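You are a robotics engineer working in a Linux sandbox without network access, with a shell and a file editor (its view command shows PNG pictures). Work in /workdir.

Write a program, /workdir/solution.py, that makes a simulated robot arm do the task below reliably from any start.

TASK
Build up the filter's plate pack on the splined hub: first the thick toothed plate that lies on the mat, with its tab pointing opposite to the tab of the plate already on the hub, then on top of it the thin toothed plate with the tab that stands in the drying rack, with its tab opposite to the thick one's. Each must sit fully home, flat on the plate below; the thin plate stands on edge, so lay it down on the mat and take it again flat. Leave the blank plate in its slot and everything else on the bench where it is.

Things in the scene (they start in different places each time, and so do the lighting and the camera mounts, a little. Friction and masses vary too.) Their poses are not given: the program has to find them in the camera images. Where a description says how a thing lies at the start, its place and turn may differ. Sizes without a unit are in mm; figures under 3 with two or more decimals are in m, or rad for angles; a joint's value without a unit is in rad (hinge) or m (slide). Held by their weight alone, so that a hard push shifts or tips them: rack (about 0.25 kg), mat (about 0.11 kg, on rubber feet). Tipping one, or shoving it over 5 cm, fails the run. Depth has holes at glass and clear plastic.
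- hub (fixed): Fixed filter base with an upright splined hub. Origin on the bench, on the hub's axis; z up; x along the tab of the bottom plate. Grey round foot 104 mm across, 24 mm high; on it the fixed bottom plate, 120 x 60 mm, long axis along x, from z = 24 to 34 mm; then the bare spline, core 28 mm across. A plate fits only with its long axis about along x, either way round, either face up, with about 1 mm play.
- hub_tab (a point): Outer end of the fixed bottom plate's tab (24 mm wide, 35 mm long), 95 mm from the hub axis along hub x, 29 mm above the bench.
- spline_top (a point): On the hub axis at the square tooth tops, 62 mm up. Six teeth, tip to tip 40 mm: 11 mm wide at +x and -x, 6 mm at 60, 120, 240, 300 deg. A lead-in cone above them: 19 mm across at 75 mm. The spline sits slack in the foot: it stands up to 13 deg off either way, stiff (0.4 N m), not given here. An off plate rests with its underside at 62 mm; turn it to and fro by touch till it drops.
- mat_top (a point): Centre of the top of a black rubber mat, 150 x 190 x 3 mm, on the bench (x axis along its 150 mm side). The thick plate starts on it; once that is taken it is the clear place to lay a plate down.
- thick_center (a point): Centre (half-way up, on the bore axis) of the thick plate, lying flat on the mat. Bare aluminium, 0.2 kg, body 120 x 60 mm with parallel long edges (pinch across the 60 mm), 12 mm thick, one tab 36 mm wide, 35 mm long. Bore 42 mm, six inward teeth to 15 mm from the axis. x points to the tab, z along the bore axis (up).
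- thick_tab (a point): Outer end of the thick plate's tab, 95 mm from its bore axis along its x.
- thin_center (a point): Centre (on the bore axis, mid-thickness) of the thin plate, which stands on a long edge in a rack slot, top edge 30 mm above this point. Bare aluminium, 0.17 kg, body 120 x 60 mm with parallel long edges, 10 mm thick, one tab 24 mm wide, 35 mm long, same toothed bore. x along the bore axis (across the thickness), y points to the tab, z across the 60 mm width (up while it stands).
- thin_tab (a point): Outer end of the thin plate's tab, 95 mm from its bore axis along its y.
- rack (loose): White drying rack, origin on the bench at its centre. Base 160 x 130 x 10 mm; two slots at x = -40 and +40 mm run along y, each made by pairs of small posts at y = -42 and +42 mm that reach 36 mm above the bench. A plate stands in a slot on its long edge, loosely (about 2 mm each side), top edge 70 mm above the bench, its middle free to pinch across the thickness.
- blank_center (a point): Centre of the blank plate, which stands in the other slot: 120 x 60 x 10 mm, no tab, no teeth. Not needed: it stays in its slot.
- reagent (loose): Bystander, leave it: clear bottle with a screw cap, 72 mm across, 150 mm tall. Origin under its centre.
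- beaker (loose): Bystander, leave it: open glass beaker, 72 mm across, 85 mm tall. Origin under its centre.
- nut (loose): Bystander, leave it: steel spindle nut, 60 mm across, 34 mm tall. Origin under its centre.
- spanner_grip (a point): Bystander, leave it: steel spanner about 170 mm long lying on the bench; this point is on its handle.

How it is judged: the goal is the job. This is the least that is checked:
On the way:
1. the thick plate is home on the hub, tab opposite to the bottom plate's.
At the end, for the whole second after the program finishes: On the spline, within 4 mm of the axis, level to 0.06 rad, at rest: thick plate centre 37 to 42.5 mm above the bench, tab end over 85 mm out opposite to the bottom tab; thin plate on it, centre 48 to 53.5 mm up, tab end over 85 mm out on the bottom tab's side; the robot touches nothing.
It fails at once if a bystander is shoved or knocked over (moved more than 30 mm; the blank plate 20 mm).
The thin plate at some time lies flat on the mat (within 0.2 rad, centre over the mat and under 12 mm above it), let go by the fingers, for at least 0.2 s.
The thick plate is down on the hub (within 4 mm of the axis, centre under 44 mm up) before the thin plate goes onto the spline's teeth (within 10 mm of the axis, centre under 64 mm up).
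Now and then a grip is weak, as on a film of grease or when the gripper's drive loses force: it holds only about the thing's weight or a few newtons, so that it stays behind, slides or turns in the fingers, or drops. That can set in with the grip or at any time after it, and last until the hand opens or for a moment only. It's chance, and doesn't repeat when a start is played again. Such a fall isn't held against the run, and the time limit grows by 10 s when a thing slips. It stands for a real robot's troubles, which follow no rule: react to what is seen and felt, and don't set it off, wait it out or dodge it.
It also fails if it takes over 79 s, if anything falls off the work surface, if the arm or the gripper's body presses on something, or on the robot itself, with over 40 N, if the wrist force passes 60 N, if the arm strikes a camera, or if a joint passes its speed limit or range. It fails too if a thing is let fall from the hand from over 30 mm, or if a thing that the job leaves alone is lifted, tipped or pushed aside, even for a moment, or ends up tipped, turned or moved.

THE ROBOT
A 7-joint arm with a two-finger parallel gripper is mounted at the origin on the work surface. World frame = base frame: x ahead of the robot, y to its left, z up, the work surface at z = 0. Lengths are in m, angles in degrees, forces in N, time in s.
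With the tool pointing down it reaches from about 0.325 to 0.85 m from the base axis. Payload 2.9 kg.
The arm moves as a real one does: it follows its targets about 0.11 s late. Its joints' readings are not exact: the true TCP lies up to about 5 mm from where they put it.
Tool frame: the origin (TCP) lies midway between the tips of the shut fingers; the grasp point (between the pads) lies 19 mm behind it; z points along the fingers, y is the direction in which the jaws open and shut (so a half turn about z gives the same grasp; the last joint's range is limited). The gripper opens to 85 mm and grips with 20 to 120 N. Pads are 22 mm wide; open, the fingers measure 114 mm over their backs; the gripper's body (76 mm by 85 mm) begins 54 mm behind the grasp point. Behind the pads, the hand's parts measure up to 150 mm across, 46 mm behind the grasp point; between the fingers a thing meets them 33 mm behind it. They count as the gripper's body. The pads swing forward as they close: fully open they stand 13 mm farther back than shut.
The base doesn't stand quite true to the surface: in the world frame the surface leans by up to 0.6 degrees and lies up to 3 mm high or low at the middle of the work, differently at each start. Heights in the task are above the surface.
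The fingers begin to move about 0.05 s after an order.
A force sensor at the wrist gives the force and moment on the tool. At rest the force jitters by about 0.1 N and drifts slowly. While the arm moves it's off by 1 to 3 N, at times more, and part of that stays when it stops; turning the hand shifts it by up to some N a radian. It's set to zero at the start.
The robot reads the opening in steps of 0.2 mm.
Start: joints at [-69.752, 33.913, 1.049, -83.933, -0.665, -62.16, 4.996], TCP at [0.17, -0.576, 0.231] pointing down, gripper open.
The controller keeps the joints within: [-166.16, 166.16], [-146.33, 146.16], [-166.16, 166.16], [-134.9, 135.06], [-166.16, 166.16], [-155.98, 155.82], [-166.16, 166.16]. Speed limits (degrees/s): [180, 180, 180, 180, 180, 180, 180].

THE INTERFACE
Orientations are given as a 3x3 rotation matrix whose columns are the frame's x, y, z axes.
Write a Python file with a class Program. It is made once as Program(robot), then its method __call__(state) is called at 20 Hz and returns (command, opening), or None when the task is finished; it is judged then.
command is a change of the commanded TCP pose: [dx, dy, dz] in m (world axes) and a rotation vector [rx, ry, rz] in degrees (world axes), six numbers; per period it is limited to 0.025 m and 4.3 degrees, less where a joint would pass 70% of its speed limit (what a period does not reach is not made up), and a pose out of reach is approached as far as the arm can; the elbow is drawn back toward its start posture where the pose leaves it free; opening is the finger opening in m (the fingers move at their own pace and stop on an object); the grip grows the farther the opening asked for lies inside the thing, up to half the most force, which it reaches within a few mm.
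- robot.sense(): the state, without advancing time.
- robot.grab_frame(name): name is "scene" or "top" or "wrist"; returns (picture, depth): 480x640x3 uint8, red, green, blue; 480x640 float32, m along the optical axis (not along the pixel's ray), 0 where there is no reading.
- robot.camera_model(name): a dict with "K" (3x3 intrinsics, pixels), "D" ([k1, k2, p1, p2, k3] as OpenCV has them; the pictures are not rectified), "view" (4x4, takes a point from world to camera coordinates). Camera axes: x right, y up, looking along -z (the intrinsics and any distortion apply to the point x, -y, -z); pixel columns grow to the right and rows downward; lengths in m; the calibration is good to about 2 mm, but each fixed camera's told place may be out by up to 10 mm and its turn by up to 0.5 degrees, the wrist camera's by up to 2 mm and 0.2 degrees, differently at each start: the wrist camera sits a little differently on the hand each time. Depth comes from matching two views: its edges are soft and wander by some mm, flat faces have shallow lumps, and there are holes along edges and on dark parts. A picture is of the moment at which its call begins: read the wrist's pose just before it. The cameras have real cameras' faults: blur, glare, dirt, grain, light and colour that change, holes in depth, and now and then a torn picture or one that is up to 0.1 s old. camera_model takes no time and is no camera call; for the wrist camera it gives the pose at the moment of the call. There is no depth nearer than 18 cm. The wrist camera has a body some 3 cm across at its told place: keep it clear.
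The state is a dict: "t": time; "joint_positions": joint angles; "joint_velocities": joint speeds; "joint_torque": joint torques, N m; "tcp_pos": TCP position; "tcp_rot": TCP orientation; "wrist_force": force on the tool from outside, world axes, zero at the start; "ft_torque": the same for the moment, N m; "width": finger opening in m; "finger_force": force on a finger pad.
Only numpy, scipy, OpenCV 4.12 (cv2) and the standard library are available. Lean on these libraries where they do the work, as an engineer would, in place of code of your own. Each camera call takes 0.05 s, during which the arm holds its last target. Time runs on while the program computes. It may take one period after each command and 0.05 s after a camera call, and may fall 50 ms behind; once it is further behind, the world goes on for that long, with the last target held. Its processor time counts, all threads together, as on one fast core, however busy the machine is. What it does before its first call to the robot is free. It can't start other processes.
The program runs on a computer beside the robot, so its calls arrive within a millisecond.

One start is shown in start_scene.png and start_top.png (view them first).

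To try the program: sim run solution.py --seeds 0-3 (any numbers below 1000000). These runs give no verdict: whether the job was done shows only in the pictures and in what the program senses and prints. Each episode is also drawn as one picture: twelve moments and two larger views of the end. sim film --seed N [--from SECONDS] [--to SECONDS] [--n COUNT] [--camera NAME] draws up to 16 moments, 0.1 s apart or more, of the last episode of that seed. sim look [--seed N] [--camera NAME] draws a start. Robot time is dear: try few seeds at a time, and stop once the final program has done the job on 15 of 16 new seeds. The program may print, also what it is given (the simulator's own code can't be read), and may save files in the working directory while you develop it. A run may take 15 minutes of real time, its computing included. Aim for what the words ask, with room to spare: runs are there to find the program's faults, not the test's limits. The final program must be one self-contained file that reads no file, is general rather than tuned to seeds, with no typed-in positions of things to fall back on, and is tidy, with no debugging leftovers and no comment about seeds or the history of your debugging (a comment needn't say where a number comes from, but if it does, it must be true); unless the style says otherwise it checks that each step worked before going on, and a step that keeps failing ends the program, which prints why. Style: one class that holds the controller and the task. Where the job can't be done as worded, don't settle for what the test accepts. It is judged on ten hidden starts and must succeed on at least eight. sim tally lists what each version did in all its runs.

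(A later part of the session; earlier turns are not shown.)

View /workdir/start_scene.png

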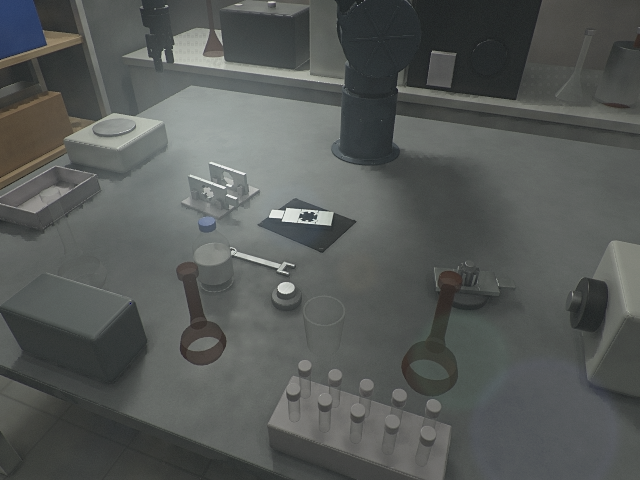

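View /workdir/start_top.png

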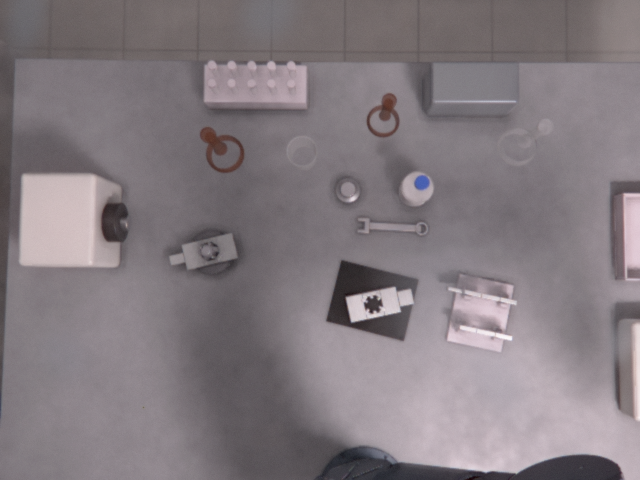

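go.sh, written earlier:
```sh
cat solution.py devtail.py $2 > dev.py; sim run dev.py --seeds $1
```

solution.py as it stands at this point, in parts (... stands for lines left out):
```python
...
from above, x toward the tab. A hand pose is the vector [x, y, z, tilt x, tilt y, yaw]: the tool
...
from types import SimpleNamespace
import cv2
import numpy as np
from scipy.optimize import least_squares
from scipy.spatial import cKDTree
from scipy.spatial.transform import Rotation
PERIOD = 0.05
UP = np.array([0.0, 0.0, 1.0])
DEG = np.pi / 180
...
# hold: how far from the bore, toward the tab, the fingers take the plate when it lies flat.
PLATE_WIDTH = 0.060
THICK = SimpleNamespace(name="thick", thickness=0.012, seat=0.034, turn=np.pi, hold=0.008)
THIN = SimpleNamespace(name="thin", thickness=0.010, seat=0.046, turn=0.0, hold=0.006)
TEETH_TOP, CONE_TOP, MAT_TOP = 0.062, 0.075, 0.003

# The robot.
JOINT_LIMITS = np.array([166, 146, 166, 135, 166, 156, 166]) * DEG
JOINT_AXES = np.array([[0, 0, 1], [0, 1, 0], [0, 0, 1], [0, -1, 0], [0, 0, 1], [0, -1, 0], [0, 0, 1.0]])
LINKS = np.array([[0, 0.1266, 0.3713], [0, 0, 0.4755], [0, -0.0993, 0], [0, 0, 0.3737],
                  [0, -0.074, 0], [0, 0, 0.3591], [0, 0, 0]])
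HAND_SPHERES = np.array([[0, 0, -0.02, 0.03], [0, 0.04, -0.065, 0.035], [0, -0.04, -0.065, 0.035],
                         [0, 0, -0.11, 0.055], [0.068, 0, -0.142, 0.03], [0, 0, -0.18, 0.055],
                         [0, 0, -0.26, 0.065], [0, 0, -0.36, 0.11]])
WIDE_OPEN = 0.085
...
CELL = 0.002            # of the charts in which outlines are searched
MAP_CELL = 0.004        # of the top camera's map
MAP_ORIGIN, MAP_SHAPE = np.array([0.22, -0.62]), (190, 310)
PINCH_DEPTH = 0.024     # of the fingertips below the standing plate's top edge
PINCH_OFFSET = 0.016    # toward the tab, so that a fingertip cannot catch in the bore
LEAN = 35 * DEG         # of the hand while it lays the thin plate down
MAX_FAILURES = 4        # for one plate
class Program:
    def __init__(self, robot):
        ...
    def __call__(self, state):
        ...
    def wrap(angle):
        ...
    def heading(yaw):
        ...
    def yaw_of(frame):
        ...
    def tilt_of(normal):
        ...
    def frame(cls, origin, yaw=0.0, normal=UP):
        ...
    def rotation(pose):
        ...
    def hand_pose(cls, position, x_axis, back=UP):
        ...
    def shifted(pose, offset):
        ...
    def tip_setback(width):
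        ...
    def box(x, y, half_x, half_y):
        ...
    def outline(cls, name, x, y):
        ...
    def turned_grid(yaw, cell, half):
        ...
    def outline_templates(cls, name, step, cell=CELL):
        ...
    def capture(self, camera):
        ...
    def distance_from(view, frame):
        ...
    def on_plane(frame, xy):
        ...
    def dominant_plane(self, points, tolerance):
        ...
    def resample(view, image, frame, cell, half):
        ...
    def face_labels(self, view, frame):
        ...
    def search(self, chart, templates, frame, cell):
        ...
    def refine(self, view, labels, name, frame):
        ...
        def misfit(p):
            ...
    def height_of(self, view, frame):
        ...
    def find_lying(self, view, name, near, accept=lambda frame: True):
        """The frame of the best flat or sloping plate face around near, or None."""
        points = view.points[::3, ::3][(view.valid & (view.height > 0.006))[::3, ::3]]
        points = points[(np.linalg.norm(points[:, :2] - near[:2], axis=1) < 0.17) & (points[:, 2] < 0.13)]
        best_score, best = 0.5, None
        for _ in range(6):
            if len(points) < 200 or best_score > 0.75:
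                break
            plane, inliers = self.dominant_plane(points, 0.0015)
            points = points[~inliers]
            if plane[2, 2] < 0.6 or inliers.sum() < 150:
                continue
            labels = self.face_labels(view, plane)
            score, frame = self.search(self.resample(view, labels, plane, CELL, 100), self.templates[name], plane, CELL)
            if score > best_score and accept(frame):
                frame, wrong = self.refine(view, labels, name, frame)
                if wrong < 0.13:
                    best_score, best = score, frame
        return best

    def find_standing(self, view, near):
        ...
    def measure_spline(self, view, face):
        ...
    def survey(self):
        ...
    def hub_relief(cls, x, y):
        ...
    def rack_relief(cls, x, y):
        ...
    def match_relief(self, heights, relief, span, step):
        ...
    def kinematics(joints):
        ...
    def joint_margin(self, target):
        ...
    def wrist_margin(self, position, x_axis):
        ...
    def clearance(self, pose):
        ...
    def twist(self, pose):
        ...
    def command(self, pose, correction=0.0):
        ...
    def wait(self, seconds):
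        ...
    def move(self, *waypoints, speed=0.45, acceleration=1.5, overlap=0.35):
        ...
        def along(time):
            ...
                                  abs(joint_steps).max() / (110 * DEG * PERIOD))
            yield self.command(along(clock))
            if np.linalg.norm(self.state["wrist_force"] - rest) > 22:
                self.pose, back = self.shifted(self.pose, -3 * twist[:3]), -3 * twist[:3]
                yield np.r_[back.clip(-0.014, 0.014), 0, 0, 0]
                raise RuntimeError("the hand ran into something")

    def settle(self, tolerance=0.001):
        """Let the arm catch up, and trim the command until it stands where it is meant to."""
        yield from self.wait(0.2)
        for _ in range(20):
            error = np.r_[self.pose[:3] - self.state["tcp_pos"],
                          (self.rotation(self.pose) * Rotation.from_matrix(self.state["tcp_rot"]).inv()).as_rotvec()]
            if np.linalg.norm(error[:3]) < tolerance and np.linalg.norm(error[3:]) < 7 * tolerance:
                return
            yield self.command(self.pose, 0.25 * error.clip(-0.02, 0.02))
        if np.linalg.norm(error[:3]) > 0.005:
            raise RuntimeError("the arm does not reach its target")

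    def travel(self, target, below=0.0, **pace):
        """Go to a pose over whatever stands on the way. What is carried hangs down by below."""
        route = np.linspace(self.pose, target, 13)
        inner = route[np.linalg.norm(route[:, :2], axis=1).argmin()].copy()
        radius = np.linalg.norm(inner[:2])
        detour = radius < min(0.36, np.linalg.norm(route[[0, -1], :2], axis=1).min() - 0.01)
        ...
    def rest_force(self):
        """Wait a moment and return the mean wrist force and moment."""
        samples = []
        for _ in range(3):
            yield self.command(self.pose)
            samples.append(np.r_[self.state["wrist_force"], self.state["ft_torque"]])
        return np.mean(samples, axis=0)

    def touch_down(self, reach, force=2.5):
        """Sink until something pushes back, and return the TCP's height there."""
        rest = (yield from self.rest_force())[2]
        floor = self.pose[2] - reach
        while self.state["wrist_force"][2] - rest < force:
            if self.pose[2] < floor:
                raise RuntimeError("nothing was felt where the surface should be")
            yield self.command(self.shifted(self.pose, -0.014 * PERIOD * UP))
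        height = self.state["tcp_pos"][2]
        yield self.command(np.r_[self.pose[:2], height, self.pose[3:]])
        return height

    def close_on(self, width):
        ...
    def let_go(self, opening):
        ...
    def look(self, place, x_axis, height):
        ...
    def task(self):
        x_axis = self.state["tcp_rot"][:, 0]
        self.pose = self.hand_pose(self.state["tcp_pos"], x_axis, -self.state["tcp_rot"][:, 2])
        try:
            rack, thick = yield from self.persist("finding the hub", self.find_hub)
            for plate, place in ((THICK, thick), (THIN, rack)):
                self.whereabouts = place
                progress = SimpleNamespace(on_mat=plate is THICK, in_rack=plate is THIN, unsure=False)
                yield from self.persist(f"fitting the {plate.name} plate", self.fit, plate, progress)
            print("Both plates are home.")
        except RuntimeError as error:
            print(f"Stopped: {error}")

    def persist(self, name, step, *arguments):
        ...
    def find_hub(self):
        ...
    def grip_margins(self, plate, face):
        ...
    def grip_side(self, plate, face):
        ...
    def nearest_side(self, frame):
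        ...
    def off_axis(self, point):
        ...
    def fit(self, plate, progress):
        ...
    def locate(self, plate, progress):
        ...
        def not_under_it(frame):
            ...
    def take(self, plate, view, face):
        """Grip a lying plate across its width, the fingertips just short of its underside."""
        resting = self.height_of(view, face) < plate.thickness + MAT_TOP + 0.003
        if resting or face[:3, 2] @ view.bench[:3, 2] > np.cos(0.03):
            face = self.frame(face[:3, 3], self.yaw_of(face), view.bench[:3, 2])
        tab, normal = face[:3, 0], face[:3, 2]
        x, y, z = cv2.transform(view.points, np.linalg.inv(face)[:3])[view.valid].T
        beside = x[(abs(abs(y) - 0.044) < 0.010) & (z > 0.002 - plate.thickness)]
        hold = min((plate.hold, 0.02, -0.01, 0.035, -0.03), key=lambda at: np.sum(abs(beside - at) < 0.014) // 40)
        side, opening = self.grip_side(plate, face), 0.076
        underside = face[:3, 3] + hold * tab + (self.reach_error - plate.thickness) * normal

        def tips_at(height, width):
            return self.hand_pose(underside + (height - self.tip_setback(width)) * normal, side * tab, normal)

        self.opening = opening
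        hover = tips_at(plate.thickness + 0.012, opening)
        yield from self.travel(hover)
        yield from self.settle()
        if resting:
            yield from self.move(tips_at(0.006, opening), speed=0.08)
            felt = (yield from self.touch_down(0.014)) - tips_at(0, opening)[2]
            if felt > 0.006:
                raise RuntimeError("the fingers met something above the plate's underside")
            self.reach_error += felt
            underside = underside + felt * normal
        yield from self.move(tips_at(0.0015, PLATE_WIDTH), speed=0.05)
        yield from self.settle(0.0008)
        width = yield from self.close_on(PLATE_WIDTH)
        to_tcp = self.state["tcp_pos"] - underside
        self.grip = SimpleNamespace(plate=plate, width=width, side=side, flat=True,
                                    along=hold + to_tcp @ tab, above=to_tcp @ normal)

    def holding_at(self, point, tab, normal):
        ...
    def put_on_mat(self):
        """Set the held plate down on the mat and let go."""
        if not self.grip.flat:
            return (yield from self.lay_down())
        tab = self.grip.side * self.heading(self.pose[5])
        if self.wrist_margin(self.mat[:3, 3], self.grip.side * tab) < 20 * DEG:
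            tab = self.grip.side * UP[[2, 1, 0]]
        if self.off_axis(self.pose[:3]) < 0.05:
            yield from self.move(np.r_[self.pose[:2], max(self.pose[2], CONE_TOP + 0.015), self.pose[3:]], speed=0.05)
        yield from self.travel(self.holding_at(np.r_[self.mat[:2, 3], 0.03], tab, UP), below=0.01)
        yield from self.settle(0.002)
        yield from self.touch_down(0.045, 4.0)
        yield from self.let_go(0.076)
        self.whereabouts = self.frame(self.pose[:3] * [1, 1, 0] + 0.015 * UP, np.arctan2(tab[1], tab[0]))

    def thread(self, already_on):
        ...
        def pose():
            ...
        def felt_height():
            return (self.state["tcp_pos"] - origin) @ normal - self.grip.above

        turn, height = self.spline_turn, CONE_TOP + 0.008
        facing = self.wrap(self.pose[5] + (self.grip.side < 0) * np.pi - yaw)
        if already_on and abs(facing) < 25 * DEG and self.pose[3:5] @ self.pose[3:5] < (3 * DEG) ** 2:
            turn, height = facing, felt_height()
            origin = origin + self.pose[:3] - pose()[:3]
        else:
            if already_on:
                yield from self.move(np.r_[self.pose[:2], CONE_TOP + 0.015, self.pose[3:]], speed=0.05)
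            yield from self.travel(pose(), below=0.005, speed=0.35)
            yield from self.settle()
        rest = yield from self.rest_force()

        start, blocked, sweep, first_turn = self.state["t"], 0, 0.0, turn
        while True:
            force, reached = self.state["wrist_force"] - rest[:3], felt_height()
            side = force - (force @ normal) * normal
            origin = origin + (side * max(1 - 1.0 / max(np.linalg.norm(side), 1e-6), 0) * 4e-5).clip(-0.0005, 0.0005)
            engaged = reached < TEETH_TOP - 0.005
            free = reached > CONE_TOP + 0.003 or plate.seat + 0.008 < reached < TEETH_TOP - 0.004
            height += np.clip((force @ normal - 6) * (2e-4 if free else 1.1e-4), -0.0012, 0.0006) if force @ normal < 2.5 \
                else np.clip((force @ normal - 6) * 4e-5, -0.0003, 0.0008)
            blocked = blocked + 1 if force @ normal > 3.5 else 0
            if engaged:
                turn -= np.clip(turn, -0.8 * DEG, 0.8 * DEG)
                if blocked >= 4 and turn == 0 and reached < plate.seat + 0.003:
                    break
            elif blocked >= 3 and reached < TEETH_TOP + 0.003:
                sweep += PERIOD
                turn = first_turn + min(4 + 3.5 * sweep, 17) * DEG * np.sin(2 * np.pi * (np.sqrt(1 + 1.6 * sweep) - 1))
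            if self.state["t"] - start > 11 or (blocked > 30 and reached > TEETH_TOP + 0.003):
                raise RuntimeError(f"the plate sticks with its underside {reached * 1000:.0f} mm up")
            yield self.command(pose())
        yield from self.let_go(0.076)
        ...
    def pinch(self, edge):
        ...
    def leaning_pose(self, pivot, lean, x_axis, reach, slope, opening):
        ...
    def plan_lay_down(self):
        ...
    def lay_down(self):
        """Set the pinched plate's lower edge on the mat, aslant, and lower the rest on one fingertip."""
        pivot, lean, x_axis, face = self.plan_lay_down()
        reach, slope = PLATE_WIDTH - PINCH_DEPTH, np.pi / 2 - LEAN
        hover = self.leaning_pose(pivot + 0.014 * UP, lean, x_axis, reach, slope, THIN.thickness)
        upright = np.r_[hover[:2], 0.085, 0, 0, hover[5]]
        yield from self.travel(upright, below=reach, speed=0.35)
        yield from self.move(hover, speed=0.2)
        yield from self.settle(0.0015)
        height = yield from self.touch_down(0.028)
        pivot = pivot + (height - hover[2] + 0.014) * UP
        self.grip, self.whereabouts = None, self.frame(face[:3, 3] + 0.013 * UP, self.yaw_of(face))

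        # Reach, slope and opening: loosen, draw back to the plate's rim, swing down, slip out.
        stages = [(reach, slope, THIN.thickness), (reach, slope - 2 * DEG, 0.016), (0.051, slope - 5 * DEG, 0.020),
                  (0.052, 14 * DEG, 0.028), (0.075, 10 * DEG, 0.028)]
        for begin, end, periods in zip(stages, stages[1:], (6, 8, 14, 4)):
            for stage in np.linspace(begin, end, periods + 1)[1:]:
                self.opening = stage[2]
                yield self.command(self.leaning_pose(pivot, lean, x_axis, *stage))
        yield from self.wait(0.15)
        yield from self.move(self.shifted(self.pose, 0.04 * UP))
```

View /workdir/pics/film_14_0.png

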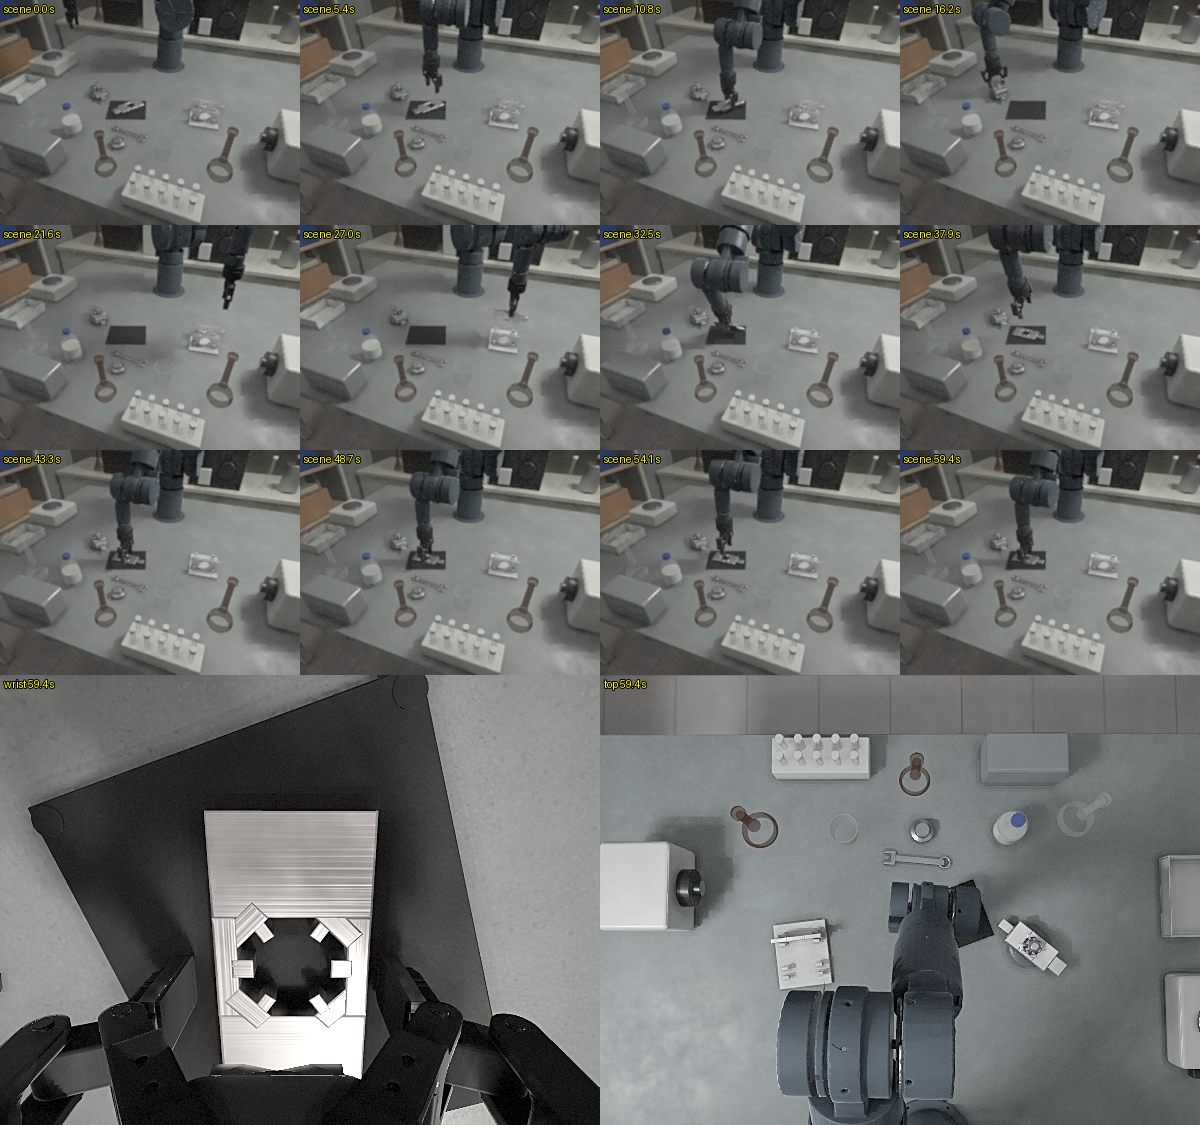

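```bash
cd /workdir; cat > idtail.py <<'E'

    def task(s):
        p,R,_=s.kinematics(np.array([-69.752, 33.913, 1.049, -83.933, -0.665, -62.16, 4.996])*DEG)
        s.pose=s.hand_pose(p,R[:,0],-R[:,2])
        yield from s.move(s.hand_pose(np.array([.5,-.25,.22]),np.array([0,-1.,0])))
        yield from s.wait(1.5)
        for ax in (2,1):
          for v,n in ((.01,30),(.04,20)):
            for sg in (-1,1,-1,1):
                for i in range(n): yield s.command(s.shifted(s.pose,np.eye(3)[ax]*sg*v*PERIOD))
                yield from s.wait(.5)
E
sh go.sh 0-2 idtail.py | grep ID; cat > id.py <<'E'
import pickle,glob,os,numpy as np,cv2
from solution import *
P=Program
fs=sorted(glob.glob('d/r_*.pkl'),key=os.path.getmtime)[-3:]
img=np.full((1500,1900,3),255,np.uint8)
for f,col in zip(fs,[(255,0,0),(0,150,0),(0,0,255)]):
    L,_=pickle.load(open(f,'rb')); t=np.array([l[0]['t'] for l in L]); ref=np.array([l[1] for l in L])
    rd=np.stack([np.interp(t-.05-.11,t,ref[:,i]) for i in range(6)],1); E=[]
    for l,r in zip(L,rd):
        st=l[0]; J=P.kinematics(st['joint_positions']*DEG)[2]
        e=np.r_[r[:3]-st['tcp_pos'],(P.rotation(r)*Rotation.from_matrix(st['tcp_rot']).inv()).as_rotvec()]
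        E.append(np.r_[e[:3]*1000,np.linalg.pinv(J)@e*1000])
    E=np.array(E); V=np.gradient(rd[:,2]+rd[:,1],t)*100
    for k,y in enumerate([V]+list(E.T[:9])):
        cv2.line(img,(0,75+k*150),(1900,75+k*150),(200,200,200)); cv2.putText(img,['v','x','y','z','q1','q2','q3','q4','q5','q6'][k]+' 10px/mm|mrad',(0,20+k*150),0,.5,(0,0,0))
        cv2.polylines(img,[np.int32(np.c_[t*58,75+k*150-y*10])],False,col,1,cv2.LINE_AA)
cv2.imwrite('a.png',img)
E
python3 id.py
```

View /workdir/a.png

```text
    ID 9861486845
    ID 9861486648
    ID 9861344035
```

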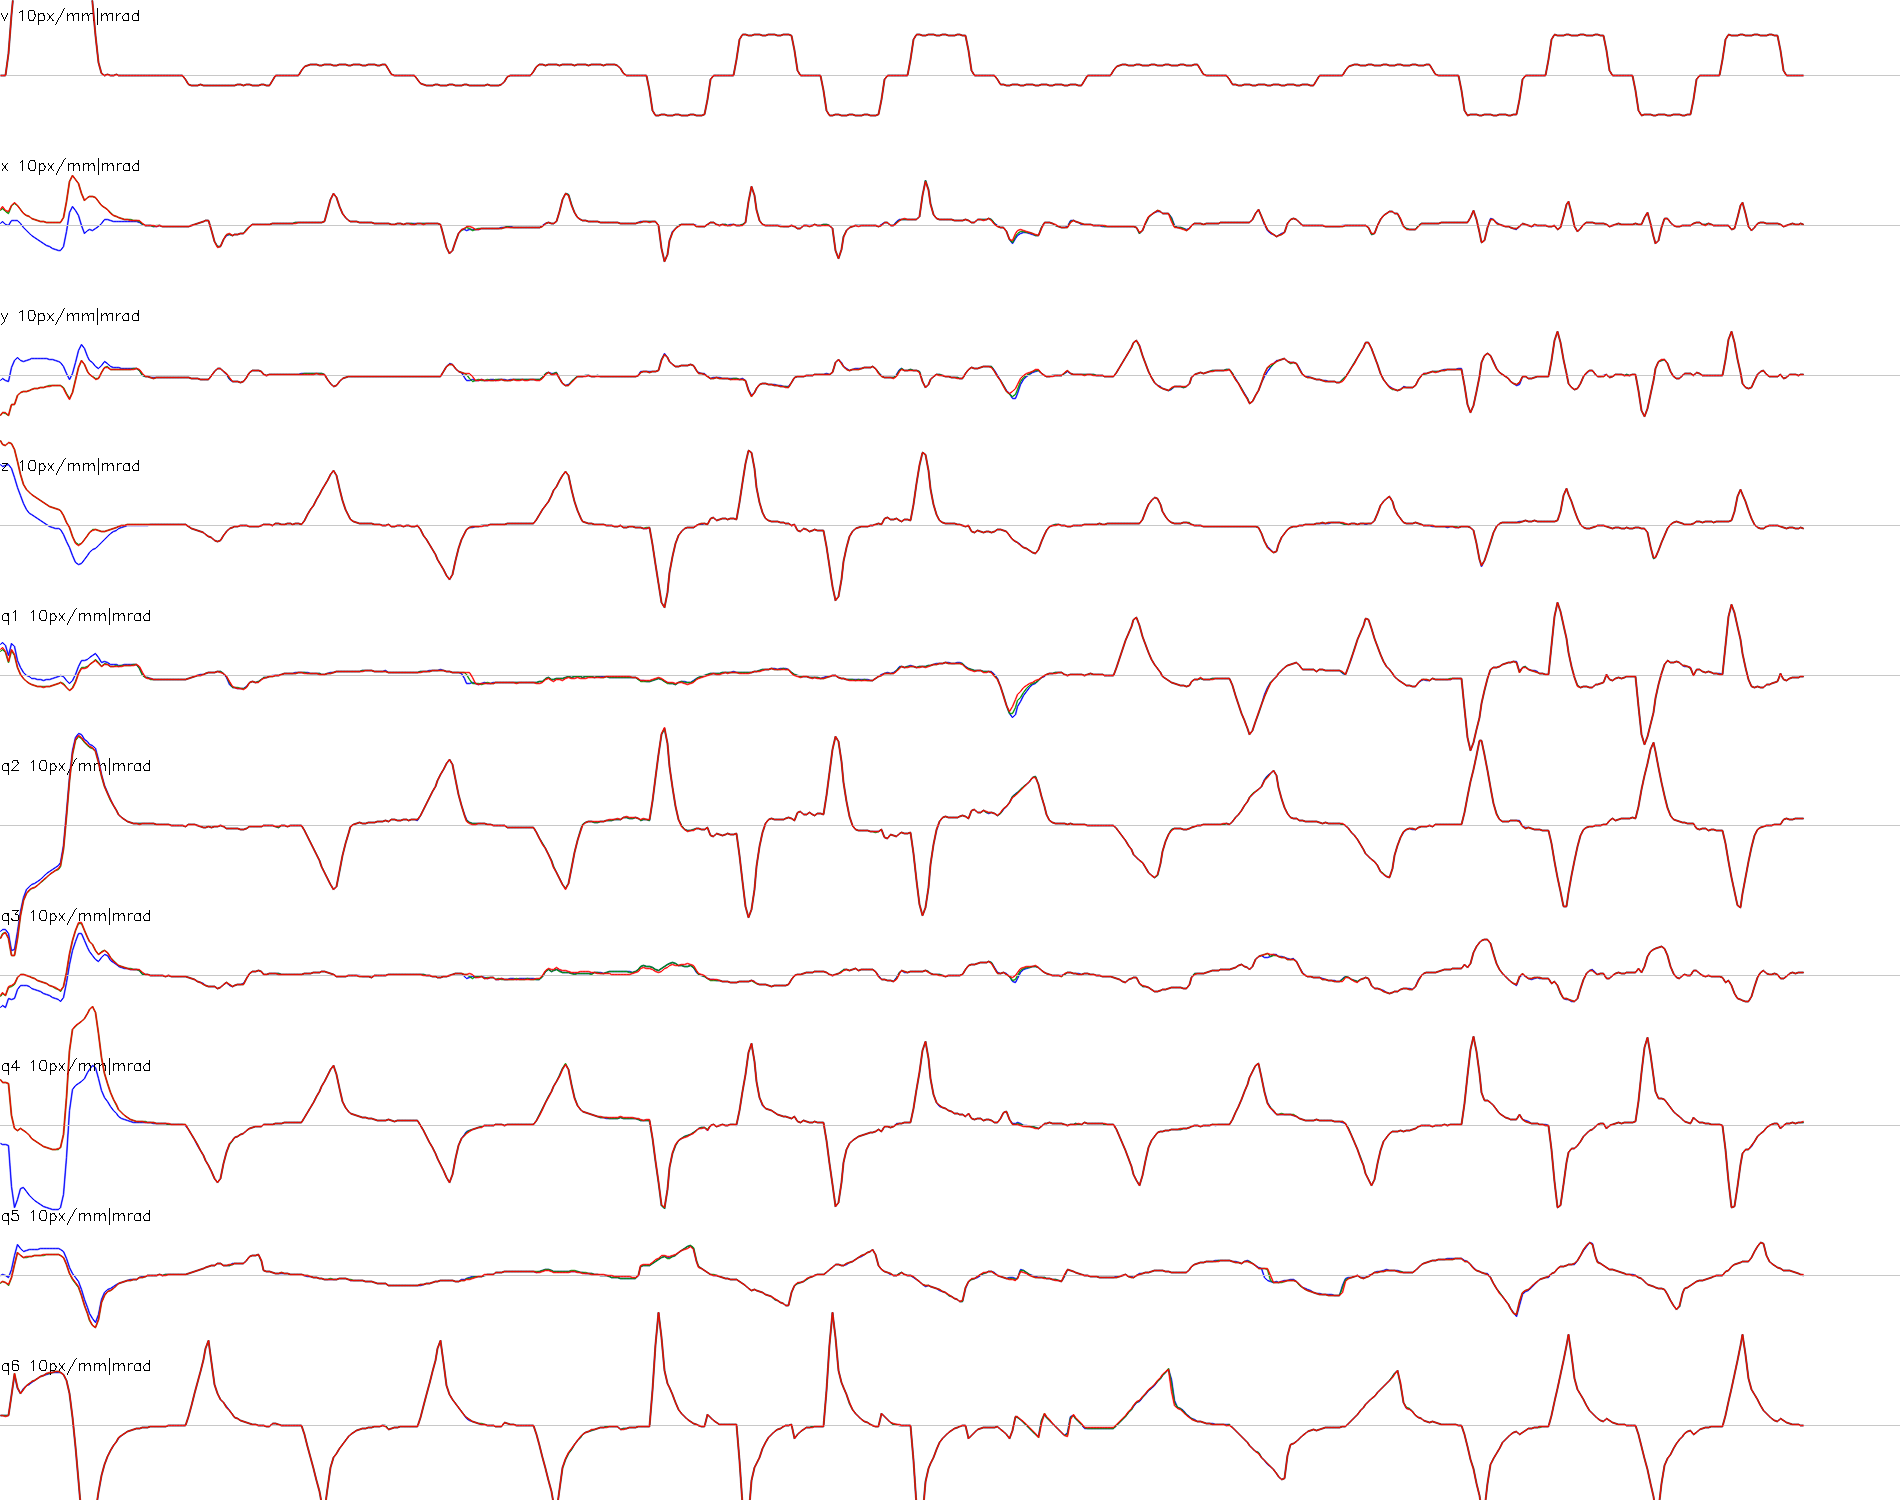

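```bash
cd /workdir; cat > ed.py <<'E'
import re
class Ed:
    def __init__(s): s.s=open('solution.py').read()
    def r(s,a,b):
        assert s.s.count(a)==1,(s.s.count(a),a); s.s=s.s.replace(a,b)
    def m(s,name,new):
        m=re.search(r'    def %s\(.*?(?=\n    def |\n    @|\n    # ---|\Z)'%name,s.s,re.S); assert m,name
        s.s=s.s[:m.start()]+new.strip('\n')+'\n'+s.s[m.end():]
    def w(s): open('solution.py','w').write(s.s)
E
python3 - <<'E'
from ed import Ed
e=Ed()
e.r("JOINT_LIMITS = np","START_JOINTS = np.array([-69.752, 33.913, 1.049, -83.933, -0.665, -62.16, 4.996]) * DEG\nJOINT_LIMITS = np")
e.r('''        x_axis = self.state["tcp_rot"][:, 0]
        self.pose = self.hand_pose(self.state["tcp_pos"], x_axis, -self.state["tcp_rot"][:, 2])
''','''        position, rotation, _ = self.kinematics(START_JOINTS)
        self.pose = self.hand_pose(position, rotation[:, 0], -rotation[:, 2])
''')
e.m('settle','''
    def settle(self, tolerance=0.001):
        """Wait for the arm, whose joints stick for a moment at a reversal. Only a lasting offset is made up."""
        yield from self.wait(0.1)
        for period in range(50):
            error = np.r_[self.pose[:3] - self.state["tcp_pos"],
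                          (self.rotation(self.pose) * Rotation.from_matrix(self.state["tcp_rot"]).inv()).as_rotvec()]
            miss = max(np.linalg.norm(error[:3]), 0.1 * np.linalg.norm(error[3:]))
            if miss < (tolerance if period < 12 else max(tolerance, 0.0025)):
                return
            yield self.command(self.pose, error.clip(-0.012, 0.012) if period == 25 else 0.0)
        raise RuntimeError("the arm does not reach its target")
''')
e.r('''                    best_score, best = score, frame
        return best
''','''                    best_score, best = score, self.flatten(view, name, frame)
        return best

    def flatten(self, view, name, frame):
        """Lay the frame on the points well inside the face, away from the depth's soft edges."""
        x, y, z = cv2.transform(view.points[::2, ::2], np.linalg.inv(frame)[:3])[view.valid[::2, ::2]].T
        inner = (self.outline(name, x, y) < -0.004) & (np.hypot(x, y) > 0.027) & (abs(z) < 0.003)
        slope_x, slope_y, lift = np.linalg.lstsq(np.c_[x, y, np.ones_like(x)][inner], z[inner], rcond=None)[0]
        normal = np.array([-slope_x, -slope_y, 1.0])
        return frame @ self.frame(lift * UP, normal=normal / np.linalg.norm(normal))
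''')
e.r('''        yield from self.travel(hover)
        yield from self.settle()
        if resting:
            yield from self.move(tips_at(0.006, opening), speed=0.08)
            felt = (yield from self.touch_down(0.014)) - tips_at(0, opening)[2]''','''        yield from self.travel(hover)
        yield from self.settle(0.002)
        if resting:
            yield from self.move(tips_at(0.004, opening), speed=0.06)
            felt = (yield from self.touch_down(0.010)) - tips_at(0, opening)[2]''')
e.r("self.shifted(self.pose, -0.014 * PERIOD * UP)","self.shifted(self.pose, -speed * PERIOD * UP)")
e.r("def touch_down(self, reach, force=2.5):","def touch_down(self, reach, speed=0.009, force=2.5):")
e.r("self.touch_down(0.045, 4.0)","self.touch_down(0.045, 0.014)")
e.r("self.touch_down(0.028)","self.touch_down(0.028, 0.014)")
e.r('''        yield from self.settle()
        yield from self.move(self.hand_pose(top - PINCH_DEPTH * normal, side * tab, normal), speed=0.1)
''','''        yield from self.settle(0.002)
        # Come back up to the grip, so that the joints reverse before the plate is held in its slot.
        for depth in (PINCH_DEPTH + 0.006, PINCH_DEPTH):
            yield from self.move(self.hand_pose(top - depth * normal, side * tab, normal), speed=0.1)
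        yield from self.wait(0.2)
''')
e.r('''(reach, slope - 2 * DEG, 0.016), (0.051, slope - 5 * DEG, 0.020),''','''(reach, slope - 3 * DEG, 0.018), (0.050, 33 * DEG, 0.022),''')
e.r("(6, 8, 14, 4)","(6, 10, 14, 4)")
e.r('''            free = reached > CONE_TOP + 0.003 or plate.seat + 0.008 < reached < TEETH_TOP - 0.004
            height += np.clip((force @ normal - 6) * (2e-4 if free else 1.1e-4), -0.0012, 0.0006) if force @ normal < 2.5 \\
                else np.clip((force @ normal - 6) * 4e-5, -0.0003, 0.0008)
''','''            speed = np.interp(height, [plate.seat + 0.002, plate.seat + 0.008, TEETH_TOP - 0.008, TEETH_TOP - 0.003,
                                       TEETH_TOP + 0.003, CONE_TOP], [0.006, 0.025, 0.025, 0.008, 0.008, 0.025])
            height -= PERIOD * np.interp(force @ normal, [2, 4, 7, 30], [speed, 0.003, 0, -0.015])
''')
e.r('''        yield from self.let_go(0.076)
        self.whereabouts = self.frame(origin''','''        yield self.command(self.shifted(self.pose, (reached + 0.0005 - height) * normal))
        yield from self.let_go(0.076)
        self.whereabouts = self.frame(origin''')
e.r("if blocked >= 4 and turn == 0","if blocked >= 2 and turn == 0")
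e.w()
E
sh go.sh 0-3
```

```text
seed 0: ran (44.68 s, 0.88 s of it while the program computed)
  peaks (forces smoothed over 0.04 s; joint_speed as a share of its limit): {'wrist_N': 20.66, 'joint_speed': 0.57}
  printed:
      [0.0] ['look']
       lying [479.4, -256.0, 33.5, 50.9, 0.2] 34.1 reach 0.0 spline 3.1  [2.9] ['locate']
       lying [517.2, -44.8, 15.7, -36.8, 0.4] 15.4 reach 0.0  [5.0] ['take']  [8.7] ['thread']  [15.6] ['locate']
       lying [479.4, -255.4, 45.4, -129.1, 0.2] 46.1 reach 1.1 spline 2.9
       standing [430.0, 303.1, 72.0, 96.4, 0.3]  [19.6] ['pinch'] lean [1. 0. 0.] clear 0.043 margin 34  [23.5] ['lay_down']  [30.7] ['locate']
       lying [551.4, -61.5, 13.7, 90.5, 0.3] 13.4 reach 1.1  [31.9] ['take']  [35.7] ['thread']  [41.8] ['locate']
       lying [479.6, -256.8, 55.3, 50.9, 0.2] 56.1 reach 1.0 spline 3.3Both plates are home.
      [43.1] []
    ID 9928141810
seed 1: ran (58.84 s, 0.79 s of it while the program computed)
  peaks (forces smoothed over 0.04 s; joint_speed as a share of its limit): {'wrist_N': 17.88, 'joint_speed': 0.38}
  printed:
      [0.0] ['look']
       lying [567.2, 375.1, 32.1, 125.5, 0.5] 34.0 reach 0.0 spline 6.3  [4.8] ['locate']
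       lying [563.6, 105.6, 14.4, -119.1, 0.4] 15.3 reach 0.0  [7.3] ['take']  [12.3] ['thread']  [24.8] ['locate']
       lying [566.7, 375.5, 44.3, -52.9, 0.5] 45.9 reach 0.3 spline 5.8
       standing [515.2, -398.4, 69.7, 81.2, 0.5]  [29.2] ['pinch'] lean [ 0.71 -0.71  0.  ] clear 0.039 margin 36  [33.2] ['lay_down']  [41.3] ['locate']
       lying [525.4, 115.9, 12.3, 44.6, 0.8] 13.4 reach 0.3  [45.0] ['take']  [48.7] ['thread']  [56.1] ['locate']
       lying [565.4, 368.5, 54.1, 127.1, 0.5] 55.9 reach 0.7 spline 6.4Both plates are home.
      [57.4] []
    ID 9928109507
seed 2: ran (50.33 s, 0.78 s of it while the program computed)
  peaks (forces smoothed over 0.04 s; joint_speed as a share of its limit): {'wrist_N': 24.39, 'joint_speed': 0.51}
  printed:
      [0.0] ['look']
       lying [457.1, -419.1, 27.4, 56.7, 0.4] 34.0 reach 0.0 spline -6.8  [2.5] ['locate']
       lying [435.4, 66.6, 12.5, -55.7, 0.3] 15.3 reach 0.0  [4.7] ['take']  [8.3] ['thread']  [18.2] ['locate']
       lying [457.2, -419.1, 39.3, -124.9, 0.4] 46.0 reach 1.6 spline -6.2
       standing [543.7, 331.0, 68.1, 65.8, 0.3]  [23.1] ['pinch'] lean [ 0.87 -0.5   0.  ] clear 0.044 margin 44  [27.1] ['lay_down']  [34.2] ['locate']
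       lying [432.5, 55.3, 10.5, 59.6, 0.1] 13.4 reach 1.6  [35.4] ['take']  [39.3] ['thread']  [47.6] ['locate']
       lying [452.4, -423.4, 49.1, 55.5, 0.2] 56.0 reach 1.6 spline -6.4Both plates are home.
      [48.9] []
    ID 9928115199
seed 3: ran (45.78 s, 0.78 s of it while the program computed)
  peaks (forces smoothed over 0.04 s; joint_speed as a share of its limit): {'wrist_N': 14.51, 'joint_speed': 0.49}
  printed:
      [0.0] ['look']
       lying [384.2, 262.9, 29.4, 95.9, 0.6] 34.0 reach 0.0 spline -9.0  [3.9] ['locate']
       lying [525.4, 26.7, 11.4, -90.2, 0.6] 15.4 reach 0.0  [5.5] ['take']  [9.3] ['thread']  [16.8] ['locate']
       lying [384.7, 263.2, 41.5, -85.1, 0.6] 46.0 reach 0.3 spline -6.0
       standing [379.7, -213.5, 64.2, 67.1, 0.6]  [20.4] ['pinch'] lean [ 0.87 -0.5   0.  ] clear 0.039 margin 24  [24.4] ['lay_down']  [31.5] ['locate']
       lying [521.9, -5.8, 9.3, 59.6, 0.5] 13.4 reach 0.3  [32.7] ['take']  [36.6] ['thread']  [43.0] ['locate']
       lying [384.6, 262.7, 51.5, 94.8, 0.6] 56.0 reach 0.3 spline -6.1Both plates are home.
      [44.3] []
    ID 9928142746
seed 0 drawn, picture: /workdir/pics/film_21_0.png
seed 1 drawn, picture: /workdir/pics/film_21_1.png
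seed 2 drawn, picture: /workdir/pics/film_21_2.png
seed 3 drawn, picture: /workdir/pics/film_21_3.png
4 run
```

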